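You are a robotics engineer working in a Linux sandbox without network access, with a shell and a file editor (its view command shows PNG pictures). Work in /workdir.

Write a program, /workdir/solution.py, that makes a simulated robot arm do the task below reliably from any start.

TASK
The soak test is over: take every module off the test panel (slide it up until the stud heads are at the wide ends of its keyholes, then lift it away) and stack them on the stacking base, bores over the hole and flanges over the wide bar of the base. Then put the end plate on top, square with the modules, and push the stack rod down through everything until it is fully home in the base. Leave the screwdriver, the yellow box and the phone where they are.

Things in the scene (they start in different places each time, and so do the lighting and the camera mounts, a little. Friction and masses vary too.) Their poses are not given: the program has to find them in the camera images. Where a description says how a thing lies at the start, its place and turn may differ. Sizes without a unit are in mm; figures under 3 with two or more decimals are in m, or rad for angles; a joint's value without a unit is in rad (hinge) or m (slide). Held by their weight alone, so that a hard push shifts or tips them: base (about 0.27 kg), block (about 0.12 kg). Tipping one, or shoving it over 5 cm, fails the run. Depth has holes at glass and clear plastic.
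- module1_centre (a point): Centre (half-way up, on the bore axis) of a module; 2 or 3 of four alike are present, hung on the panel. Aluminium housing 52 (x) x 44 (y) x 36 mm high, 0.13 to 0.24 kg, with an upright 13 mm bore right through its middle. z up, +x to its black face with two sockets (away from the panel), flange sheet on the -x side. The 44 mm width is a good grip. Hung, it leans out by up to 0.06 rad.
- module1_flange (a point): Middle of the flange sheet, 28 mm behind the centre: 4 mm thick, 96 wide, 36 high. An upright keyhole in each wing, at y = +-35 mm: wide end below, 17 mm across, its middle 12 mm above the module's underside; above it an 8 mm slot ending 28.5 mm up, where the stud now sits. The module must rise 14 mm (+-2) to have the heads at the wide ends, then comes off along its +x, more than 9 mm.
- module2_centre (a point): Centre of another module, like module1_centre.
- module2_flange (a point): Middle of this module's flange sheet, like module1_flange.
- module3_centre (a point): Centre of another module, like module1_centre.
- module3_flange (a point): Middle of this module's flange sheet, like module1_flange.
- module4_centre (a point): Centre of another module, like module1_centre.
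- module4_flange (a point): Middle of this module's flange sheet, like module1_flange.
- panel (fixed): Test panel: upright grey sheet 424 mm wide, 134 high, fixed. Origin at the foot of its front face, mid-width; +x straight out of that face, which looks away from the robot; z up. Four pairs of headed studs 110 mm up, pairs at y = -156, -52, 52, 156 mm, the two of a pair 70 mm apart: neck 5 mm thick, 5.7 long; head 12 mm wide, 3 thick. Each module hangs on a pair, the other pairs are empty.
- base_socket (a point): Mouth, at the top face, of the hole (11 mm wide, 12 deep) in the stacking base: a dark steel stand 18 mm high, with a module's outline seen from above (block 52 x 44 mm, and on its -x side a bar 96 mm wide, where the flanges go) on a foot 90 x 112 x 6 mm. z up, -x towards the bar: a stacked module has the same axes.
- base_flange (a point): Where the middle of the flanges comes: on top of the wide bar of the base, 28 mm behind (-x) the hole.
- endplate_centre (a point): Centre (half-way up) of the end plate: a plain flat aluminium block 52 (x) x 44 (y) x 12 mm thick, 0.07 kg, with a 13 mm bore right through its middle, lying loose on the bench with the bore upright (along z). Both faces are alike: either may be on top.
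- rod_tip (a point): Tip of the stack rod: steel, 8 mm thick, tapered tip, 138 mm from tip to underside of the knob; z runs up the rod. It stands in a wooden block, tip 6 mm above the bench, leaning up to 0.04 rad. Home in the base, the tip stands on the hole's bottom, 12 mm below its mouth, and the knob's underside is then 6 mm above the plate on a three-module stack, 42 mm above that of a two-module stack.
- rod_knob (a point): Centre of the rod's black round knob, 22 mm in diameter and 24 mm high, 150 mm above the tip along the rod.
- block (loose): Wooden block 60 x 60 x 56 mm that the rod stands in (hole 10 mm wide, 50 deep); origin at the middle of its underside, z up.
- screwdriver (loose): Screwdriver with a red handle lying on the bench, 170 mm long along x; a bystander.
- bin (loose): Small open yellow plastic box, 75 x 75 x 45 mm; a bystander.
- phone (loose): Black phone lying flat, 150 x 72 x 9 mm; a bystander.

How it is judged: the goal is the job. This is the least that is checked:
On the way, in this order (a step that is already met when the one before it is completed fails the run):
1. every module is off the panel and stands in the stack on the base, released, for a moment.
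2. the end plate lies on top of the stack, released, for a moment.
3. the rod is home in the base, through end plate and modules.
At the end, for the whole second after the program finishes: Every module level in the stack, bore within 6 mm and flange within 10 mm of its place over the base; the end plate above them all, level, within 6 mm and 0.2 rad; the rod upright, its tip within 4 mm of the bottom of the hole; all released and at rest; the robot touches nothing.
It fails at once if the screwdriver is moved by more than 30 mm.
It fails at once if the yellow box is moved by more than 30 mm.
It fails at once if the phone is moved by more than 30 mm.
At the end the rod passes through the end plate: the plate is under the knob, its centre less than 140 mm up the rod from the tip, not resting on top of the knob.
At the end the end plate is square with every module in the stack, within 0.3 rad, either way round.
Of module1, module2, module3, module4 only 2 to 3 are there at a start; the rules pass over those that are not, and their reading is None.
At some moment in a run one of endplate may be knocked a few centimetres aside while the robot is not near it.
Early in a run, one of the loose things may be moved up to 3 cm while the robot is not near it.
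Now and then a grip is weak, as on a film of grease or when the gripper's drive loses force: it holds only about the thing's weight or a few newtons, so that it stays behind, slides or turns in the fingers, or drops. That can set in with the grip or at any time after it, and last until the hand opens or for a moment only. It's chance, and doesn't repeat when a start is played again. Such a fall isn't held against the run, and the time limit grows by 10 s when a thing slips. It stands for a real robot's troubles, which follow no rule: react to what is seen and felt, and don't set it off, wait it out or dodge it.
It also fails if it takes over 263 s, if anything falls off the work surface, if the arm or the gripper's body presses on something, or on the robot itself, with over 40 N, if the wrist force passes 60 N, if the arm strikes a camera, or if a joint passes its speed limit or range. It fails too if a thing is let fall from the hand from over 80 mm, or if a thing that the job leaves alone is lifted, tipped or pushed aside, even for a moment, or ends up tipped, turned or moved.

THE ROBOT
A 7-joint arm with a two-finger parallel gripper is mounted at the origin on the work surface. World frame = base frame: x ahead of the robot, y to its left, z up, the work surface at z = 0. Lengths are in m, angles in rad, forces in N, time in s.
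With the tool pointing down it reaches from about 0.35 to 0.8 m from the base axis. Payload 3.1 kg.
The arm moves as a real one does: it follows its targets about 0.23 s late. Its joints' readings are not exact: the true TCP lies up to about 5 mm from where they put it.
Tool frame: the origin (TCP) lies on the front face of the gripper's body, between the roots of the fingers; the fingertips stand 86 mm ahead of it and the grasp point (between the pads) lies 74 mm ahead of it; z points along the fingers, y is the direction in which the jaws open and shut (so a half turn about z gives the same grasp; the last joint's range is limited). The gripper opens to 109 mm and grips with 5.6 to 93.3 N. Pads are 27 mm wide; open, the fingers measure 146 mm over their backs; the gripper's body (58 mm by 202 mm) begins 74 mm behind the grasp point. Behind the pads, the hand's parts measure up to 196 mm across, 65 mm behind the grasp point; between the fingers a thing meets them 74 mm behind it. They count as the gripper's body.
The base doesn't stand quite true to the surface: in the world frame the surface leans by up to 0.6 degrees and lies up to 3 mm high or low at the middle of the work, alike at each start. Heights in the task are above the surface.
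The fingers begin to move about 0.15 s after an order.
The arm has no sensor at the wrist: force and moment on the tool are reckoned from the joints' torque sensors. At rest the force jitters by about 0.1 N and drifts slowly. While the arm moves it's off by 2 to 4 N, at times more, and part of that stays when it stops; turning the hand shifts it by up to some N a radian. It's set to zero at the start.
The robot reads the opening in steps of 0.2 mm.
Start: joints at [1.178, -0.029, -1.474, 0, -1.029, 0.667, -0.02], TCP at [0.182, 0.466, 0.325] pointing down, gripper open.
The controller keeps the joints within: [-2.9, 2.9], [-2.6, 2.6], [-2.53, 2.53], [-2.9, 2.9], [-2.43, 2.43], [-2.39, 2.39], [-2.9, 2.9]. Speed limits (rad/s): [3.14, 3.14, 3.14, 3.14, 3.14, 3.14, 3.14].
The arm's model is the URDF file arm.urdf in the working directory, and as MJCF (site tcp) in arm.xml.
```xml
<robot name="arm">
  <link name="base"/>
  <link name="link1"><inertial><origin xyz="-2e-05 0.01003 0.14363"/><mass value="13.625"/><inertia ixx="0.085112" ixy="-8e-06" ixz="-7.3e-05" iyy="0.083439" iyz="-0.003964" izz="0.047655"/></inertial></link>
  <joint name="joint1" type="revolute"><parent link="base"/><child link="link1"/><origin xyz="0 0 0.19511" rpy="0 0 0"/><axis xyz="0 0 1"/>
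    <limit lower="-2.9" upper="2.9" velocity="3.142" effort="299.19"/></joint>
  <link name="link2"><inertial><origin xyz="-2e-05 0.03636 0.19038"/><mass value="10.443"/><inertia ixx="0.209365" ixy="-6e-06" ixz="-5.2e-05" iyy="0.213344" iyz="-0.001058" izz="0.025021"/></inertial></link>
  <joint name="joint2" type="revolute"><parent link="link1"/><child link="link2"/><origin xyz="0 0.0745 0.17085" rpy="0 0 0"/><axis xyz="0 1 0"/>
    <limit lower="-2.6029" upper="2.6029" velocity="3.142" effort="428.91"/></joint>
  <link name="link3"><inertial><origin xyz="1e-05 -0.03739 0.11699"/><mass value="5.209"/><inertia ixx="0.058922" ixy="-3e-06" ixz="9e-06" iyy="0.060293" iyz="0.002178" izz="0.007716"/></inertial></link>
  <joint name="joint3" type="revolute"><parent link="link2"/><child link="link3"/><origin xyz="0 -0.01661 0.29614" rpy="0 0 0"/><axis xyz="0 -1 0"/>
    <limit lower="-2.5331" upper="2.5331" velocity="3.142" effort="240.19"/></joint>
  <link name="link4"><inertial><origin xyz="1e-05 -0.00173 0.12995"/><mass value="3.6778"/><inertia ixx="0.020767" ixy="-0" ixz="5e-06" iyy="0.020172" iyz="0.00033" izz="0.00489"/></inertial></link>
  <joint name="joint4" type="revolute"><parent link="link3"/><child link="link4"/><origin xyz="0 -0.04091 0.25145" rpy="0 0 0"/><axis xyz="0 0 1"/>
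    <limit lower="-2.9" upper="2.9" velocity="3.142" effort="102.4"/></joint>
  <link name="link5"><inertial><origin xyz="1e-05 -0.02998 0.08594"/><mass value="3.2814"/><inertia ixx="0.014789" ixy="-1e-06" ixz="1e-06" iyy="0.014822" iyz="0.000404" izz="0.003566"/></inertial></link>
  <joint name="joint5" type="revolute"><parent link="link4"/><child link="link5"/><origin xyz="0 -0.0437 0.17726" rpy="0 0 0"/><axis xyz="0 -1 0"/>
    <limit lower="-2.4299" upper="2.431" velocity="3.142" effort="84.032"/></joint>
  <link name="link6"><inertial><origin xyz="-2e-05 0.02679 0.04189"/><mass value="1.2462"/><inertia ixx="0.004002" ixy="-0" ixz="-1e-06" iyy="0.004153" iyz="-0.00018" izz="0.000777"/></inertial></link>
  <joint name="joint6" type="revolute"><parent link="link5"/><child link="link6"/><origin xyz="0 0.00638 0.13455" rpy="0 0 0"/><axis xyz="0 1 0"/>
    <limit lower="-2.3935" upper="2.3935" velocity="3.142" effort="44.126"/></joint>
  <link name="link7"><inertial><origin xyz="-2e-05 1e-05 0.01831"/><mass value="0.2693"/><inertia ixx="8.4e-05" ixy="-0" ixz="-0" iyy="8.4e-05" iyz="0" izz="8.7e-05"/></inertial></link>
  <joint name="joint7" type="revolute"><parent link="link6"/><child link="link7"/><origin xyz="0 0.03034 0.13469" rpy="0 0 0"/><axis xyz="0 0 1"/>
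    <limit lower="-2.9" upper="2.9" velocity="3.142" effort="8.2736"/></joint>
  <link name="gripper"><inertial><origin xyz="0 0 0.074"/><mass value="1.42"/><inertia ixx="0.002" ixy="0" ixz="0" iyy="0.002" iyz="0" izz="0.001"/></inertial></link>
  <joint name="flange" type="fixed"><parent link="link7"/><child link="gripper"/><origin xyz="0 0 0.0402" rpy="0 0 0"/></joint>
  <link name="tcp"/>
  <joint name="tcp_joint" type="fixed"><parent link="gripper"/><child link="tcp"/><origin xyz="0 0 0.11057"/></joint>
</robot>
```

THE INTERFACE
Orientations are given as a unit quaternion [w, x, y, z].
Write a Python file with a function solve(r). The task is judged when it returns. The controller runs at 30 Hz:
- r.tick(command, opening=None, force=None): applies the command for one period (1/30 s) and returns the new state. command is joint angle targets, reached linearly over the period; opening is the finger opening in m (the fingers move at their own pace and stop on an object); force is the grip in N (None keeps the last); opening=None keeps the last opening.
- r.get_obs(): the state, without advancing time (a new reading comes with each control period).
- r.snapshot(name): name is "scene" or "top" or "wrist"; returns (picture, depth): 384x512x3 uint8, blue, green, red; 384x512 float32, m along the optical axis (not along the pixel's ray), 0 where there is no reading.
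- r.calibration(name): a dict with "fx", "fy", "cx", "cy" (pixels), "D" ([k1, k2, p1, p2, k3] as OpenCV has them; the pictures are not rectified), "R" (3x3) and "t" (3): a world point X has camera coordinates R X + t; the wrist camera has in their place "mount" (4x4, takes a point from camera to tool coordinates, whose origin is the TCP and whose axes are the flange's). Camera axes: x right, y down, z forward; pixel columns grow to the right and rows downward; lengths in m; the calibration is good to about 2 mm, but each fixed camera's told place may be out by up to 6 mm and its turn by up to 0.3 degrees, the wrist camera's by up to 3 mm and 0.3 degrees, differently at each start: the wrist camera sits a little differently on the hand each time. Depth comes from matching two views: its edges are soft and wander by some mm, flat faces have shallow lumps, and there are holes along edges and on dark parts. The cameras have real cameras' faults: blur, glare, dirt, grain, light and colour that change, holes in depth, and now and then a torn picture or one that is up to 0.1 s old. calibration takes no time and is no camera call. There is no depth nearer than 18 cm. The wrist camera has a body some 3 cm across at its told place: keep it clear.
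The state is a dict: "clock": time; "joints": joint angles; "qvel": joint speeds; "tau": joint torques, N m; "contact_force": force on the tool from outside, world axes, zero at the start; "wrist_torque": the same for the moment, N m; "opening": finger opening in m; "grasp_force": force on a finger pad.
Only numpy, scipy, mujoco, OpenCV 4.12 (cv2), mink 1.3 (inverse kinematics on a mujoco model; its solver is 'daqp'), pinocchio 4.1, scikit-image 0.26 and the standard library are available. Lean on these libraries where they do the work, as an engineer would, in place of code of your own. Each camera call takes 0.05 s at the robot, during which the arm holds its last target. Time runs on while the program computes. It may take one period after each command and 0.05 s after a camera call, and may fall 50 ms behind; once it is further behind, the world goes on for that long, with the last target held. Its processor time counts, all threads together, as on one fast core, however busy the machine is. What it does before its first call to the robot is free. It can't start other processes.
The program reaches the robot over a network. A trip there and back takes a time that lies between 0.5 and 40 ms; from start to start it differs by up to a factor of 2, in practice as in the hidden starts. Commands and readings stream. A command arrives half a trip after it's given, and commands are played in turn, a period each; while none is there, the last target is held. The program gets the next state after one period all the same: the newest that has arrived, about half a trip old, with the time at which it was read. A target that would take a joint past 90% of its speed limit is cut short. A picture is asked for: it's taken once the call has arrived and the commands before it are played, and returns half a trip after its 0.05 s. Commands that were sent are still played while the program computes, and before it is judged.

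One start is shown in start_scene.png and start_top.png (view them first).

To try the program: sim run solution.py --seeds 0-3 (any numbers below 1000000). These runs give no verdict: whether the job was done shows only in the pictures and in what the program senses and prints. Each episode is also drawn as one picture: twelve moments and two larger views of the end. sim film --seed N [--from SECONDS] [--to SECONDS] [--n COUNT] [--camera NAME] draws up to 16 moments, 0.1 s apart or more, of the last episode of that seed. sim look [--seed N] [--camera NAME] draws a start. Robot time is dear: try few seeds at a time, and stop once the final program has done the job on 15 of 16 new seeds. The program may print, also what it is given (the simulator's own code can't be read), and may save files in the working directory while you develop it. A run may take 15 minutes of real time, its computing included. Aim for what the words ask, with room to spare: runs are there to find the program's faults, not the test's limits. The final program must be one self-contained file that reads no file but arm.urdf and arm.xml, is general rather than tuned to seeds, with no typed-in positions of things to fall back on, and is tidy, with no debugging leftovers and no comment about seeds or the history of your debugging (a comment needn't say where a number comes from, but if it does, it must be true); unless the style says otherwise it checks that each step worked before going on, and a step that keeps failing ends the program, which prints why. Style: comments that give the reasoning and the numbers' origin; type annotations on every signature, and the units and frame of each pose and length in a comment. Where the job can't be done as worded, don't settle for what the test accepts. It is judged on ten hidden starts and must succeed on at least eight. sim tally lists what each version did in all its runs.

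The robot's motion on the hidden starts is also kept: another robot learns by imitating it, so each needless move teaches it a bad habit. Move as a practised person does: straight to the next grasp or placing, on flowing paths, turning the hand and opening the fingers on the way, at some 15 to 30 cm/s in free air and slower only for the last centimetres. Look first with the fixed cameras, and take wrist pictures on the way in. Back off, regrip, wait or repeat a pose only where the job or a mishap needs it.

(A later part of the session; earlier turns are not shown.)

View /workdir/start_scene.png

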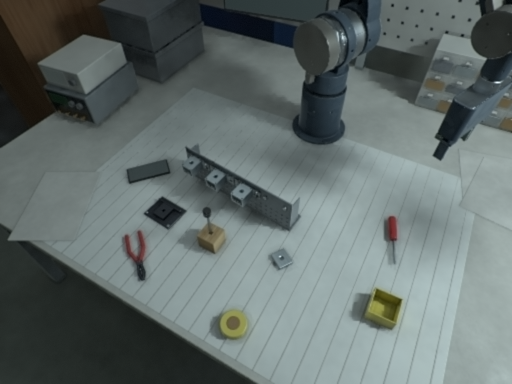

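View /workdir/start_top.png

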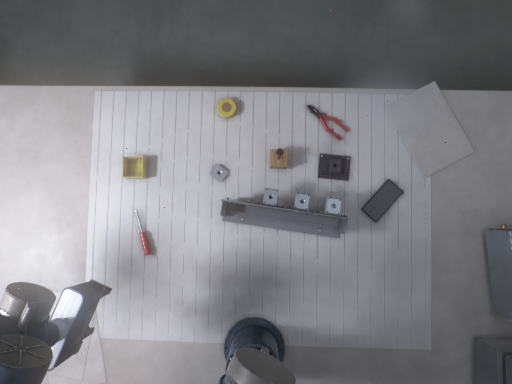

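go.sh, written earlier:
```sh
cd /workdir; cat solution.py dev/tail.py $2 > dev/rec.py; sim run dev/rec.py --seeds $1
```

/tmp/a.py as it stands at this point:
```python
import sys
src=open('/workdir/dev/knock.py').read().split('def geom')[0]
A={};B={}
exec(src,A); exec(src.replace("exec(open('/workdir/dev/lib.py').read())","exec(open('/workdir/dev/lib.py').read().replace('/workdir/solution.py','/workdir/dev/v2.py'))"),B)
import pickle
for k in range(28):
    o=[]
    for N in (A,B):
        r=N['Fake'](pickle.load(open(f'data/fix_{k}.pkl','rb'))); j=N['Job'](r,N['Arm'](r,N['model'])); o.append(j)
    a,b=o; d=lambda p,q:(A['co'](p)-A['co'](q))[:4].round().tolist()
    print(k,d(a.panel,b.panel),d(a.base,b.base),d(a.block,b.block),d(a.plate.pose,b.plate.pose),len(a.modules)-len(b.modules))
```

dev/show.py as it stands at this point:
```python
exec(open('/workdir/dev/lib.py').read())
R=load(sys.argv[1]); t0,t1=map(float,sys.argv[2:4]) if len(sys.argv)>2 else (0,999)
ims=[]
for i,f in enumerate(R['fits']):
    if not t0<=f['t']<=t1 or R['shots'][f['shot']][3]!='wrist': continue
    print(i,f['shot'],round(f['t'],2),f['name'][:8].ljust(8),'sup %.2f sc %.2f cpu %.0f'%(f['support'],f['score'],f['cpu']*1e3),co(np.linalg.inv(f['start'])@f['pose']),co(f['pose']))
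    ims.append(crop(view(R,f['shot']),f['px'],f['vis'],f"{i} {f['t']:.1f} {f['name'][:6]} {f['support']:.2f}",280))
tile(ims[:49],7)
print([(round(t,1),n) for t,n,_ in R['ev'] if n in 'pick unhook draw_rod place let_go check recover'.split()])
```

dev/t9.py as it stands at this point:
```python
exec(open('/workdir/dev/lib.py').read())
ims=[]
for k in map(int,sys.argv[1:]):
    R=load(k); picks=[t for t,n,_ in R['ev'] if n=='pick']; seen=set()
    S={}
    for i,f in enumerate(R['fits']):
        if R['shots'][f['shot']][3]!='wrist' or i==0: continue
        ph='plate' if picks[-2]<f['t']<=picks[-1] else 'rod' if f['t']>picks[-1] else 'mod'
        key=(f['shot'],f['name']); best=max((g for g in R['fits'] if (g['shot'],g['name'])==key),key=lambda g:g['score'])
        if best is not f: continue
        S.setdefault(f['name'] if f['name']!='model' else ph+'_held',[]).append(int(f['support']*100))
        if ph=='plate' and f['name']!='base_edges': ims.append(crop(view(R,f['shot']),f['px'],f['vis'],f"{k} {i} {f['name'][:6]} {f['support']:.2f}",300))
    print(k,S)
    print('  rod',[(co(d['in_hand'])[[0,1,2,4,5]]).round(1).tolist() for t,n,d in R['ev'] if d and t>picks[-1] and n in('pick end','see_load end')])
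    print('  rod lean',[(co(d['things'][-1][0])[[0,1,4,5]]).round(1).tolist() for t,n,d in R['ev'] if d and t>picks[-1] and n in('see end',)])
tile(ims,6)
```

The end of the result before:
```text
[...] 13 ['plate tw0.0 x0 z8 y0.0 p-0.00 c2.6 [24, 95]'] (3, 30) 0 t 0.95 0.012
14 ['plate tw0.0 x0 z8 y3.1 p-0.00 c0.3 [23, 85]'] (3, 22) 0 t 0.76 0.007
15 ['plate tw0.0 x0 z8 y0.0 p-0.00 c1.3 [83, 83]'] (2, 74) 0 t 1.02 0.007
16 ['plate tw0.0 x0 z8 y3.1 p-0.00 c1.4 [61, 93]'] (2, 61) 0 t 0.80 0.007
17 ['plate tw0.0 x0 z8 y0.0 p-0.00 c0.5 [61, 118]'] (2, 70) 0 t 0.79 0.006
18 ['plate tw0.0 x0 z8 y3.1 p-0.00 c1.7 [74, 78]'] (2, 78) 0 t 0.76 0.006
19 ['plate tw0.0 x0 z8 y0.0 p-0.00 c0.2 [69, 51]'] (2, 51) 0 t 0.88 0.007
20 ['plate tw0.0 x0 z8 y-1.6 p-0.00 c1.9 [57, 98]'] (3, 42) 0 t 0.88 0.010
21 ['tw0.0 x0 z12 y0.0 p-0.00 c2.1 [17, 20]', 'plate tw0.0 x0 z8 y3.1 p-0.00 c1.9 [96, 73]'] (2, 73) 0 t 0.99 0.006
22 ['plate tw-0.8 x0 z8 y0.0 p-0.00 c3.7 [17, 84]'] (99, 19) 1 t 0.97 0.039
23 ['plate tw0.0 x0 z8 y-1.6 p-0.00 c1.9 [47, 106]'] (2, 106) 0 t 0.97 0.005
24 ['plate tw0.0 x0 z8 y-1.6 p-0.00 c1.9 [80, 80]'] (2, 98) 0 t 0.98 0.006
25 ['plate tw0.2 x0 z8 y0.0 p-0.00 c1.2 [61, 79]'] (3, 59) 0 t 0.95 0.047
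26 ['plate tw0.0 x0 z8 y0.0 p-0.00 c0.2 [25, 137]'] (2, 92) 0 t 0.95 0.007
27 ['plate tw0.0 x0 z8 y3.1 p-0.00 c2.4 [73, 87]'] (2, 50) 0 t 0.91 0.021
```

```bash
cd /workdir && cat > /tmp/a.py <<'E'
exec(open('/workdir/dev/knock.py').read().split('def geom')[0])
for k in (1,25,27,22):
    r=Fake(pickle.load(open(f'data/fix_{k}.pkl','rb'))); arm=Arm(r,model); j=Job(r,arm)
    for t in j.modules: t.pose=j.seat(t); t.parked=False; j.stack.append(t)
    h=t.pose@frame(z=.06); arm.recent[:]=coordinates(h); arm.solve(arm.target,h,20)
    p=j.plate; print(k,co(p.pose),co(np.linalg.inv(j.base)@p.pose))
    for g in PLATE.grips:
        if g.cost<0.31:
            H=p.pose@g.approach; G=room(H@hand_boxes(g.span+.024),np.concatenate([j.bench(p.height,p.pose),j.obstacles(p)]))
            print('  ',co(H)[3:],crowding(H[None],g.span+.024,j.obstacles(p),j.bench(p.height,p.pose)),arm.reaches(H),arm.scratch.q,G.min(1)*1e3,G.argmin(1))
E
python3 /tmp/a.py
```

```text
1 [550.4  -97.07   5.52  26.8    1.13   4.96] [ -62.76 -140.32  -12.12   47.12   -0.     -0.  ]
   [26.8   1.13  4.96] [3.5] True [ 1.18 -0.02 -1.47  0.   -1.03  0.67 -0.02] [ 2.    2.   13.78 46.7   8.07 50.49 63.89] [ 0  0 10  2 10 12  1]
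   [1597.59   -4.96    1.13] [inf] True [ 1.18 -0.02 -1.47  0.   -1.03  0.67 -0.02] [  2.     2.   -11.97  66.49 -32.04  25.    63.89] [0 0 1 8 1 1 1]
   [-3114.8     -1.13    -4.96] [3.5] False [-0.21  0.21 -1.57  0.01 -0.73  0.62  2.9 ] [ 2.    2.   46.7  13.78  8.07 25.21 63.89] [ 0  0  2 10 10  1  1]
   [-1544.       4.96    -1.13] [inf] True [-0.21  0.21 -1.57  0.01 -0.73  0.62  2.9 ] [  2.     2.    66.49 -11.97 -32.04  69.47  63.89] [0 0 8 1 1 2 1]
25 [ 598.62  277.47    6.72 -155.58    1.31    2.57] [ -6.77 151.05 -12.34 114.31   0.    -0.  ]
   [-155.58    1.31    2.57] [inf] True [ 1.18 -0.02 -1.47  0.   -1.03  0.67 -0.02] [  2.     2.    79.    23.32   1.86 106.36  71.66] [ 0  0  0 12 12 12 11]
   [1415.21   -2.57    1.31] [0.] True [ 1.18 -0.02 -1.47  0.   -1.03  0.67 -0.02] [  2.     2.    72.66  75.54  70.5  128.73  71.66] [ 0  0  4  4  6  8 11]
   [2986.01   -1.31   -2.57] [inf] True [ 0.42  0.62 -1.23  0.   -0.69  0.59 -2.57] [ 2.    2.   23.32 79.    1.86 59.73 71.66] [ 0  0 12  0 12 12 11]
   [-1726.38     2.57    -1.31] [0.] True [ 0.42  0.62 -1.23  0.   -0.69  0.59 -2.57] [ 2.    2.   75.54 72.66 70.5  32.66 71.66] [ 0  0  4  4  6 11 11]
27 [ 711.24    5.26    5.53 2008.85   -7.36    0.02] [  76.96 -123.03  -12.13 1917.22    0.     -0.  ]
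   [2008.85   -7.36    0.02] [0.] True [-0.01  0.77 -1.04  0.01 -0.6   0.73 -2.02] [  2.     2.    72.87  72.87  76.53  68.87 107.87] [0 0 4 4 6 9 9]
   [-2703.54    -0.02    -7.36] [0.7] True [-0.01  0.77 -1.04  0.01 -0.6   0.73  2.69] [  2.     2.    79.    30.49  10.99  75.07 107.87] [0 0 0 7 9 2 9]
   [-1132.74     7.36    -0.02] [0.] True [-0.01  0.77 -1.04  0.01 -0.6   0.73  2.69] [  2.     2.    72.87  72.87  76.53 134.53 107.87] [ 0  0  4  4  6 10  9]
   [438.05   0.02   7.36] [0.7] True [-0.01  0.77 -1.04  0.01 -0.6   0.73  2.69] [  2.     2.    30.49  79.    10.99  71.99 107.87] [0 0 7 0 9 9 9]
22 [ 618.54  110.71    6.98 1673.83   -8.96   -0.77] [ -11.    137.7   -12.09 1448.94    0.     -0.  ]
   [1673.83   -8.96   -0.77] [inf] True [ 1.18 -0.02 -1.47  0.   -1.03  0.67 -0.02] [ 2.    2.   21.66 66.86 -2.25 65.18 63.97] [0 0 2 6 2 2 1]
   [-3038.56     0.77    -8.96] [inf] False [ 0.2   0.34 -1.66 -0.05  0.38  1.52 -2.64] [ 2.    2.    9.36 79.   -2.09 24.97 63.97] [ 0  0 10  0 10  1  1]
   [-1467.76     8.96     0.77] [inf] True [ 0.2   0.34 -1.66 -0.05  0.38  1.52 -2.64] [ 2.    2.   66.86 21.66 -2.25 68.91 63.97] [0 0 6 2 2 9 1]
   [103.03  -0.77   8.96] [inf] True [ 0.2   0.34 -1.66 -0.05  0.38  1.52 -2.64] [ 2.    2.   79.    9.36 -2.09 90.86 63.97] [ 0  0  0 10 10 10  1]
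```

```bash
cd /workdir && sed -i "s/misfit find recover'/misfit find recover plate_is_gone'/; s/(r.grip.hand,r.turn,r.spot,r.cost)/(r.grip.hand,r.turn,r.spot,r.cost,r.grip.twist,r.spare,r.tight)/" dev/tail.py && bash dev/go.sh 1,3,5,8
```

```text
seed 1: ran (57.23 s, 0.68 s of it while the program computed)
  peaks (forces smoothed over 0.04 s; joint_speed as a share of its limit): {'wrist_N': 10.84, 'joint_speed': 0.35}
  printed:
    module: 1.8 mm from its seat
    module: 1.1 mm from its seat
    end plate: it is wedged askew in the fingers
    end plate: the hand cannot put it on the stack as it is held
    end plate: found 6 mm up, tilted by 0.00 rad
    end plate: 1.9 mm from its seat
    rod: 0.9 mm from its seat
    end plate: 2.6 mm from its seat
    done: the stack is built and the rod is home
    record 14 t 55.8
seed 3: ran (41.99 s, 0.36 s of it while the program computed)
  peaks (forces smoothed over 0.04 s; joint_speed as a share of its limit): {'wrist_N': 5.85, 'joint_speed': 0.18}
  printed:
    module: 0.4 mm from its seat
    module: 0.6 mm from its seat
    module: 0.8 mm from its seat
    end plate: 2.0 mm from its seat
    rod: 0.6 mm from its seat
    end plate: 1.2 mm from its seat
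    done: the stack is built and the rod is home
    record 13 t 40.6
seed 5: ran (84.46 s, 2.07 s of it while the program computed)
  peaks (forces smoothed over 0.04 s; joint_speed as a share of its limit): {'wrist_N': 11.66, 'joint_speed': 0.75}
  printed:
    module: 0.5 mm from its seat
    module: 0.9 mm from its seat
    end plate: 1.2 mm from its seat
    rod: it must wait, as the end plate is no longer on the stack
    end plate: found 23 mm up, tilted by 1.57 rad
    module: 0.7 mm from its seat
    end plate: found 21 mm up, tilted by 1.49 rad
    end plate: found 22 mm up, tilted by 1.50 rad
    end plate: found 22 mm up, tilted by 1.52 rad
    end plate: found 22 mm up, tilted by 1.56 rad
    end plate: 0.9 mm from its seat
    rod: 0.1 mm from its seat
    end plate: 0.4 mm from its seat
    done: the stack is built and the rod is home
    record 16 t 82.9
seed 8: ran (65.56 s, 1.38 s of it while the program computed)
  peaks (forces smoothed over 0.04 s; joint_speed as a share of its limit): {'wrist_N': 8.45, 'joint_speed': 0.4}
  printed:
    module: 0.8 mm from its seat
    module: 0.7 mm from its seat
    end plate: 0.4 mm from its seat
    rod: it must wait, as the end plate is no longer on the stack
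    end plate: found 84 mm up, tilted by 0.00 rad
    end plate: not on the stack
    end plate: found 5 mm up, tilted by 0.00 rad
    module: 2.0 mm from its seat
    end plate: it is wedged askew in the fingers
    end plate: 0.8 mm from its seat
    rod: 0.7 mm from its seat
    end plate: 0.7 mm from its seat
    done: the stack is built and the rod is home
    record 15 t 64.1
seed 1 drawn, picture: /workdir/pics/film_49_1.png
seed 3 drawn, picture: /workdir/pics/film_49_3.png
seed 5 drawn, picture: /workdir/pics/film_49_5.png
seed 8 drawn, picture: /workdir/pics/film_49_8.png
4 run
```

View /workdir/pics/film_49_5.png

View /workdir/pics/film_49_8.png

```bash
cd /workdir && cat > dev/ev.py <<'E'
exec(open('/workdir/dev/lib.py').read())
R=load(sys.argv[1]); t0=float(sys.argv[2]) if len(sys.argv)>2 else 0
for t,n,d in R['ev']:
    if t<t0: continue
    if n=='choose end':
        r=d['r']; print('  %.1f choose'%t,co(r[0]).round(),'turn %.1f'%r[1],'spot',None if r[2] is None else co(r[2]).round(),'cost %.1f tw %.1f spare %.0f'%(r[3],r[4],r[5]*1e3),r[6])
    elif n=='pick end':
        st=[s for _,_,s in R['ticks'] if s['clock']<=t][-1]; print('  %.1f held'%t,co(np.linalg.inv(d['in_hand'])).round(1),'open %.1f'%(st['opening']*1e3))
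    elif n=='see_load end' and not d['r']: print('  %.1f SLIP'%t,co(np.linalg.inv(d['in_hand'])).round(1))
    elif n=='find end': print('  %.1f find'%t,d['r'],co(np.linalg.inv(d['base'])@d['things'][-2][0]).round(),len(d['clutter']))
    elif n=='misfit end': print('  %.1f misfit %.1f'%(t,d['r']*1e3))
    elif n in 'pick lift place let_go search recover'.split():
        st=[s for _,_,s in R['ticks'] if s['clock']<=t+.04][-1]; print('%.1f'%t,n,'%.1f'%(st['opening']*1e3))
E
python3 dev/ev.py 14 14; echo; python3 dev/ev.py 16 24; echo; python3 dev/ev.py 15 24
```

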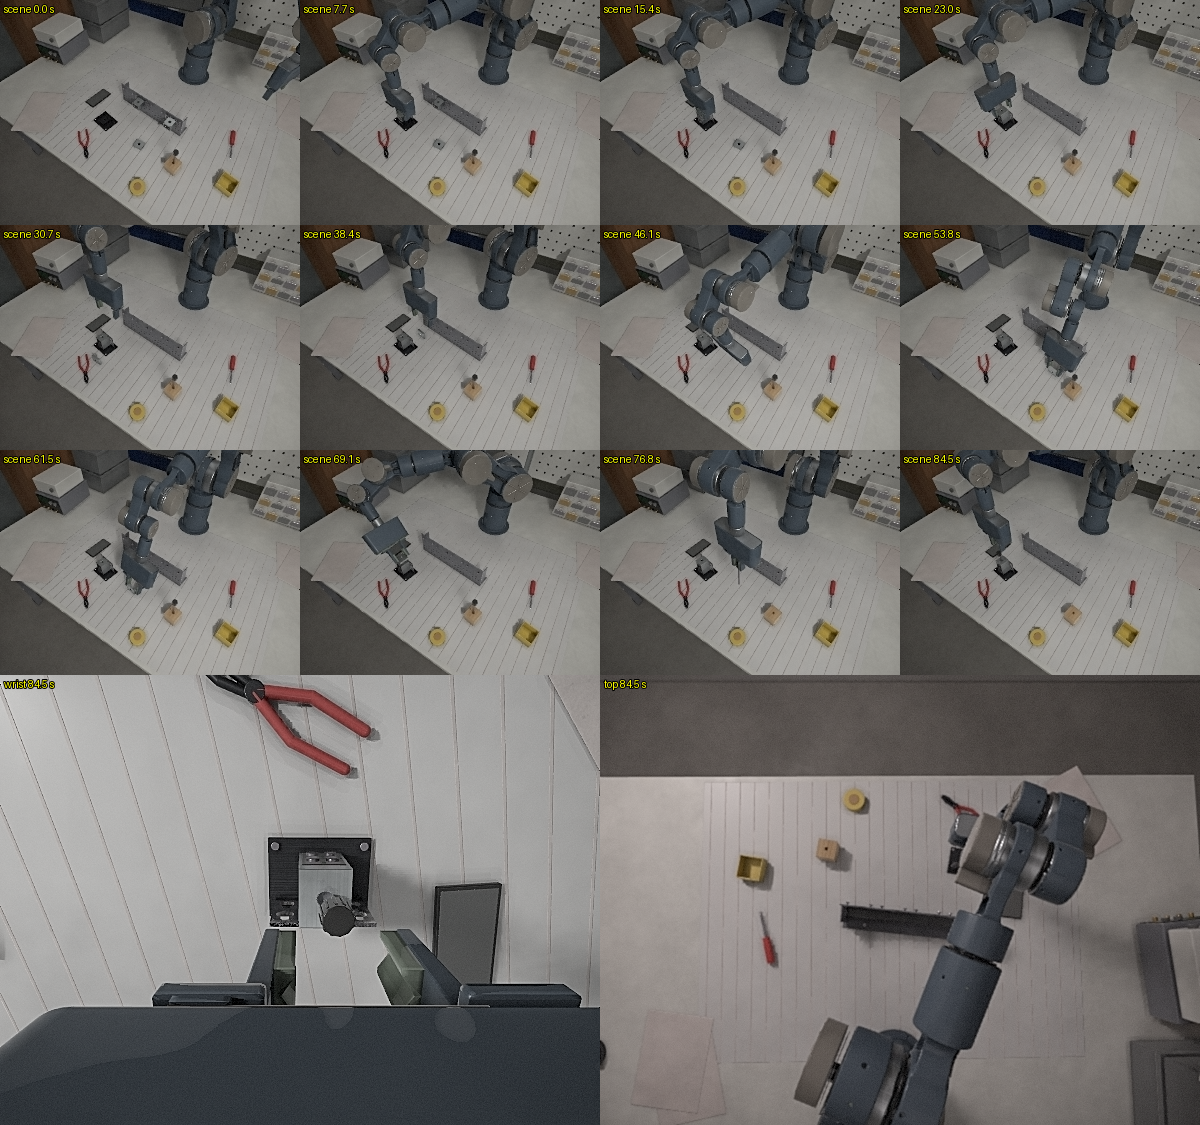

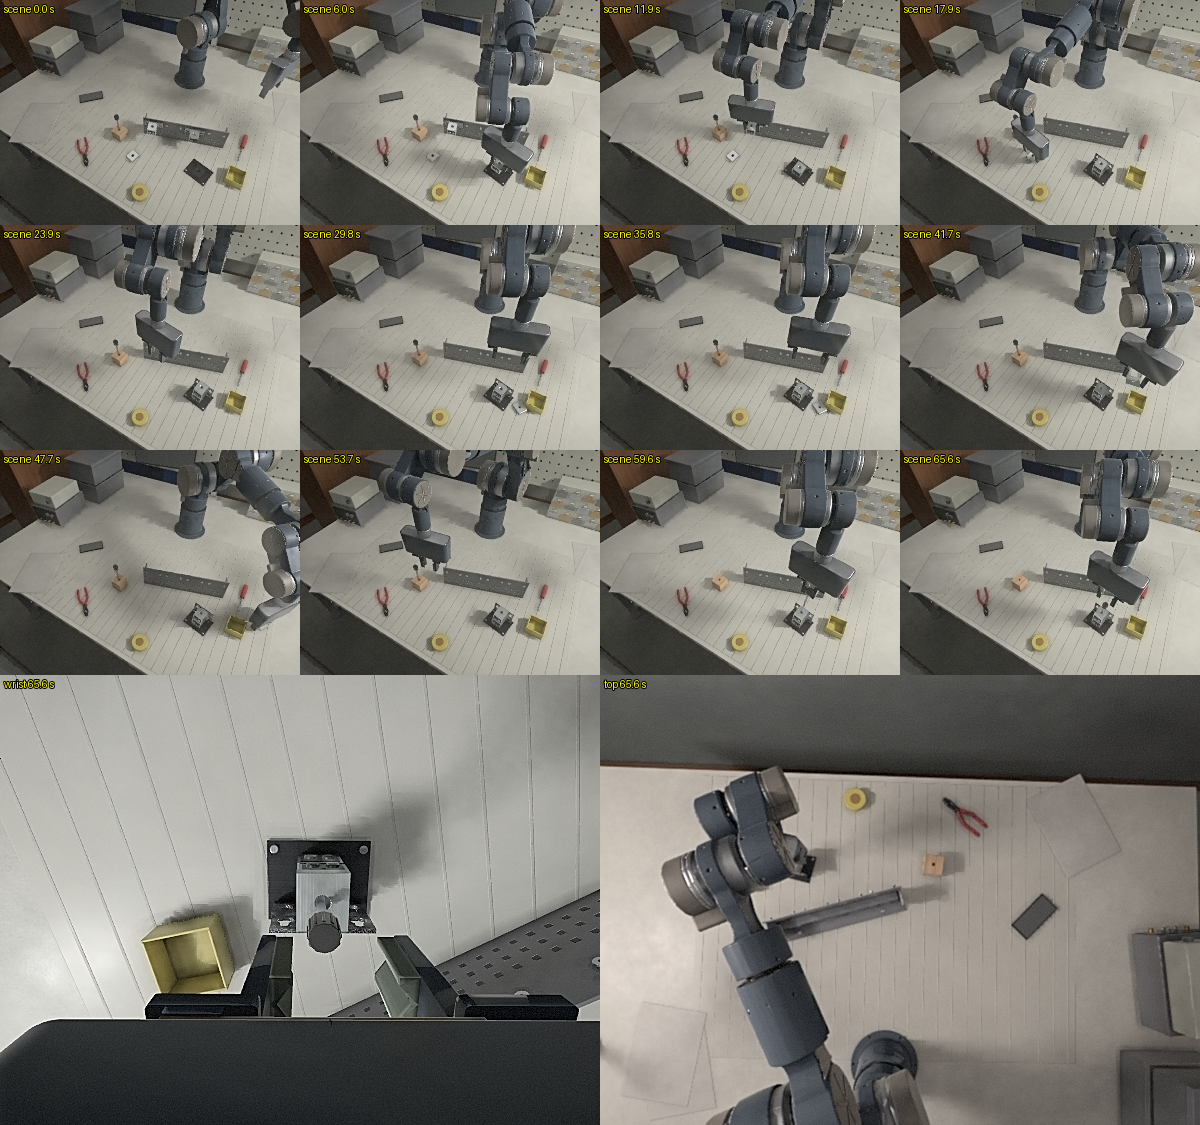

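```text
14.7 let_go 43.9
  15.4 misfit 1.1
15.4 pick 68.1
  15.4 choose [   0.    0.    8. 3142.   -0.    0.] turn 3.1 spot None cost 2.2 tw 0.6 spare 24 False
  16.8 choose [   0.    0.    8. 3142.   -0.    0.] turn 3.1 spot None cost 2.0 tw 0.6 spare 24 False
18.7 recover 62.6
18.7 lift 62.6
  20.3 choose [   0.    0.    8. 3142.   -0.    0.] turn 0.0 spot [  612.   -25.     7. -2971.    -3.   -12.] cost 7.8 tw 0.6 spare 24 False
20.3 place 62.6
22.9 let_go 62.6
23.5 pick 68.6
  23.5 choose [   0.    0.    8. 3142.   -0.    0.] turn 3.1 spot None cost 1.2 tw 0.0 spare 24 False
  24.6 choose [   0.    0.    8. 3142.   -0.    0.] turn 3.1 spot None cost 0.6 tw 0.0 spare 24 False
  27.1 held [  -0.5    0.1    8.2 3141.6   -0.4    0. ] open 43.8
27.1 lift 43.8
27.1 place 43.8
  29.6 SLIP [   2.3    0.2    6.8 3141.6 -931.9    0. ]
29.7 recover 43.8
29.7 lift 43.8
  31.0 choose [   0.    0.    8. 3142.   -0.    0.] turn 0.0 spot [  665.    92.     7. -2973.    -4.   -11.] cost 6.0 tw 0.0 spare 24 False
31.0 place 43.8
34.6 let_go 43.8
35.2 search 68.1
  36.8 find True [  55. -194.  -12. 3130.    6.   13.] 3
36.8 pick 99.9
  36.8 choose [   0.    0.    8. 3142.   -0.    0.] turn 3.1 spot None cost 0.0 tw 0.0 spare 24 False
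  38.4 choose [   0.    0.    8. 3142.   -0.    0.] turn 3.1 spot None cost 0.0 tw 0.0 spare 24 False
  40.3 held [  -0.2   -0.     8.5 3141.6   -0.4    0. ] open 43.8
40.3 lift 43.8
40.3 place 43.8
43.2 let_go 43.8
  43.9 misfit 1.9
43.9 pick 68.1
  43.9 choose [ 0.  0.  1.  0. -0.  0.] turn 0.0 spot None cost 0.0 tw 0.0 spare 24 False
  48.0 held [ 0.1 -0.5  1.1  0.  -0.8  0. ] open 21.5
48.0 lift 21.5
48.6 place 21.5
  50.9 misfit 1.8
  51.4 misfit 1.4
54.7 let_go 21.5
  55.4 misfit 0.9
  55.5 misfit 2.6

27.0 recover 46.0
27.0 let_go 46.0
27.7 search 52.0
  30.3 choose [   0.    0.    7. 1571. 1550.   -0.] turn 0.0 spot [  539.  -214.    19. -1754.     2.  1562.] cost 19.7 tw 0.0 spare 24 False
  30.3 choose [   -0.   -11.     7.  1571. -1550.     0.] turn 0.0 spot [  664.   -99.    21. -1754.     2. -1579.] cost 19.8 tw 0.0 spare 24 False
  30.3 find True [   92.    51.     5. -1396.    -9.  1566.] 2
  30.9 misfit 0.7
  30.9 choose [   0.    0.    7. 1571. 1550.   -0.] turn 0.0 spot [  539.  -214.    19. -1754.     2.  1562.] cost 19.7 tw 0.0 spare 24 False
30.9 pick 99.9
  30.9 choose [   0.    0.    7. 1571. 1550.   -0.] turn 0.0 spot [  539.  -214.    19. -1754.     2.  1562.] cost 19.7 tw 0.0 spare 24 False
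  34.2 held [   0.1   -1.1    8.1 1570.8 1549.5   -0. ] open 51.8
34.2 lift 51.8
34.2 place 51.8
37.3 let_go 51.8
37.9 search 76.0
  39.4 choose [    0.     0.    11. -1571. -1200.     0.] turn 0.0 spot [ 611.  -35.   22. 1396.  -13. 1497.] cost 18.3 tw 0.0 spare 24 False
  39.4 choose [    0.     0.     7. -1571.  1550.     0.] turn 0.0 spot [  581.  -110.    21.  1396.   -13. -1645.] cost 19.3 tw 0.0 spare 24 False
  39.4 find True [-116.   11.    3. 1486.   -2. 1494.] 3
  39.4 choose [    0.     0.    11. -1571. -1200.     0.] turn 0.0 spot [ 611.  -35.   22. 1396.  -13. 1497.] cost 18.3 tw 0.0 spare 24 False
39.4 pick 99.9
  39.4 choose [    0.     0.    11. -1571. -1200.     0.] turn 0.0 spot [ 611.  -35.   22. 1396.  -13. 1497.] cost 18.3 tw 0.0 spare 24 False
  43.0 held [   -0.1    -0.5    12.9 -1570.8 -1200.5     0. ] open 51.6
43.0 lift 51.6
43.0 place 51.6
45.7 let_go 51.6
46.3 search 76.0
  47.5 choose [    0.     0.    11. -1571.  1200.     0.] turn 0.0 spot [  649.    71.    23.  1389.    18. -1496.] cost 18.3 tw 0.0 spare 24 False
  47.5 choose [    0.     0.    11. -1571. -1200.     0.] turn 0.0 spot [ 654. -114.   21. 2175.   18. 1638.] cost 19.1 tw 0.0 spare 24 False
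  47.5 find True [  -84.   201.     3.  1633.    30. -1499.] 0
47.5 pick 99.9
  47.5 choose [    0.     0.    11. -1571.  1200.     0.] turn 0.0 spot [  649.    71.    23.  1389.    18. -1496.] cost 18.3 tw 0.0 spare 24 False
  48.9 choose [    0.     0.    11. -1571.  1200.     0.] turn 0.0 spot [  649.    71.    23.  1389.    18. -1496.] cost 18.0 tw 0.0 spare 24 False
  51.6 held [   -0.      0.9    12.8 -1570.8  1199.3     0. ] open 51.8
51.6 lift 51.8
51.6 place 51.8
54.1 let_go 51.8
54.7 search 76.0
  55.8 choose [   0.    0.   11. 1571. 1200.   -0.] turn 0.0 spot [  671.   -45.    20. -1752.     3.  1515.] cost 18.3 tw 0.0 spare 24 False
  55.8 choose [    0.     0.    11.  1571. -1200.     0.] turn 0.0 spot [  581.     5.    21. -1752.     3. -1627.] cost 18.4 tw 0.0 spare 24 False
  55.8 find True [  -61.   312.     2. -1634.   -10.  1518.] 1
55.8 pick 99.9
  55.8 choose [   0.    0.   11. 1571. 1200.   -0.] turn 0.0 spot [  671.   -45.    20. -1752.     3.  1515.] cost 18.3 tw 0.0 spare 24 False
  57.1 choose [   0.    0.   11. 1571. 1200.   -0.] turn 0.0 spot [  671.   -45.    20. -1752.     3.  1515.] cost 18.0 tw 0.0 spare 24 False
  59.0 held [   0.4   -0.4   12.7 1570.8 1199.4   -0. ] open 51.8
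59.0 lift 51.8
59.0 place 51.8
61.3 let_go 51.8
61.9 search 76.0
  63.0 choose [    0.     0.     7.  1571. -1550.     0.] turn 0.0 spot [  734.    80.    22. -1752.     6. -1562.] cost 19.0 tw 0.0 spare 24 False
  63.0 choose [   0.    0.   12. 1571.  800.   -0.] turn 3.1 spot None cost 5.7 tw 0.0 spare 24 False
  63.0 find True [  -16.   203.     2. -1580.    -6.  1583.] 1
63.0 pick 99.9
  63.0 choose [   0.    0.   12. 1571.  800.   -0.] turn 3.1 spot None cost 5.7 tw 0.0 spare 24 False
  66.3 held [   0.4    1.    11.7 1570.8  799.5   -0. ] open 51.6
66.3 lift 51.6
66.3 place 51.6
70.0 let_go 51.6
  70.8 misfit 0.9
70.8 pick 76.0
  70.8 choose [ 0.  0.  1.  0. -0.  0.] turn 0.0 spot None cost 1.8 tw 0.0 spare 24 False
  75.2 held [ 0.3  0.   1.1  0.  -0.4 -0. ] open 21.5
75.2 lift 21.5
75.7 place 21.5
  78.0 misfit 0.1
  78.5 misfit 0.3
81.9 let_go 21.5
  82.6 misfit 0.1
  82.8 misfit 0.4

26.5 recover 46.0
26.5 let_go 46.0
27.1 search 52.0
  29.6 find True [   -0.     1.    66. -3140.    -0.   -19.] 2
29.6 pick 99.9
  29.6 choose [   0.    0.    8. 3142.   -0.    0.] turn 3.1 spot None cost 0.5 tw 0.0 spare 24 False
  31.2 choose [   0.    0.    8. 3142.   -0.    0.] turn 3.1 spot None cost 0.0 tw 0.0 spare 24 False
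  32.5 held [  -0.1    0.3    8.7 3141.6   -1.1    0. ] open 43.8
32.5 lift 43.8
32.5 place 43.8
33.8 let_go 43.8
  34.6 misfit inf
  34.8 misfit inf
  34.9 misfit inf
34.9 search 68.1
  36.0 find True [ -24.  101.  -13. 1171.  -19.   23.] 2
  36.6 misfit 2.0
  36.6 choose [    0.    11.     8. -1571.     0.     0.] turn 0.0 spot None cost 4.4 tw -0.4 spare 24 False
36.6 pick 99.9
  36.6 choose [    0.    11.     8. -1571.     0.     0.] turn 0.0 spot None cost 4.4 tw -0.4 spare 24 False
40.2 recover 58.3
40.2 lift 58.3
  42.6 choose [    0.    11.     8. -1571.     0.     0.] turn 0.0 spot [ 500.  566.   10. 2146.   -7.    1.] cost 8.3 tw -0.4 spare 24 False
42.6 place 58.3
45.3 let_go 58.3
45.9 pick 76.0
  45.9 choose [    0.     0.     8. -1571.     0.     0.] turn 3.1 spot None cost 1.1 tw 0.0 spare 24 False
  46.7 choose [    0.     0.     8. -1571.     0.     0.] turn 3.1 spot None cost 0.7 tw 0.0 spare 24 False
  48.1 held [    0.1    -0.5     8.5 -1570.8    -0.7     0. ] open 51.8
48.1 lift 51.8
48.1 place 51.8
51.2 let_go 51.8
  52.0 misfit 0.8
52.0 pick 76.0
  52.0 choose [ 0.  0.  1.  0. -0.  0.] turn 0.0 spot None cost 1.6 tw 0.0 spare 24 False
  56.2 held [-0.1  0.1 -0.7  0.  -0.4  0. ] open 21.5
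56.2 lift 21.5
56.7 place 21.5
  59.0 misfit 1.3
  59.5 misfit 0.8
  59.7 misfit 0.8
63.0 let_go 21.5
  63.7 misfit 0.7
  63.8 misfit 0.7
```

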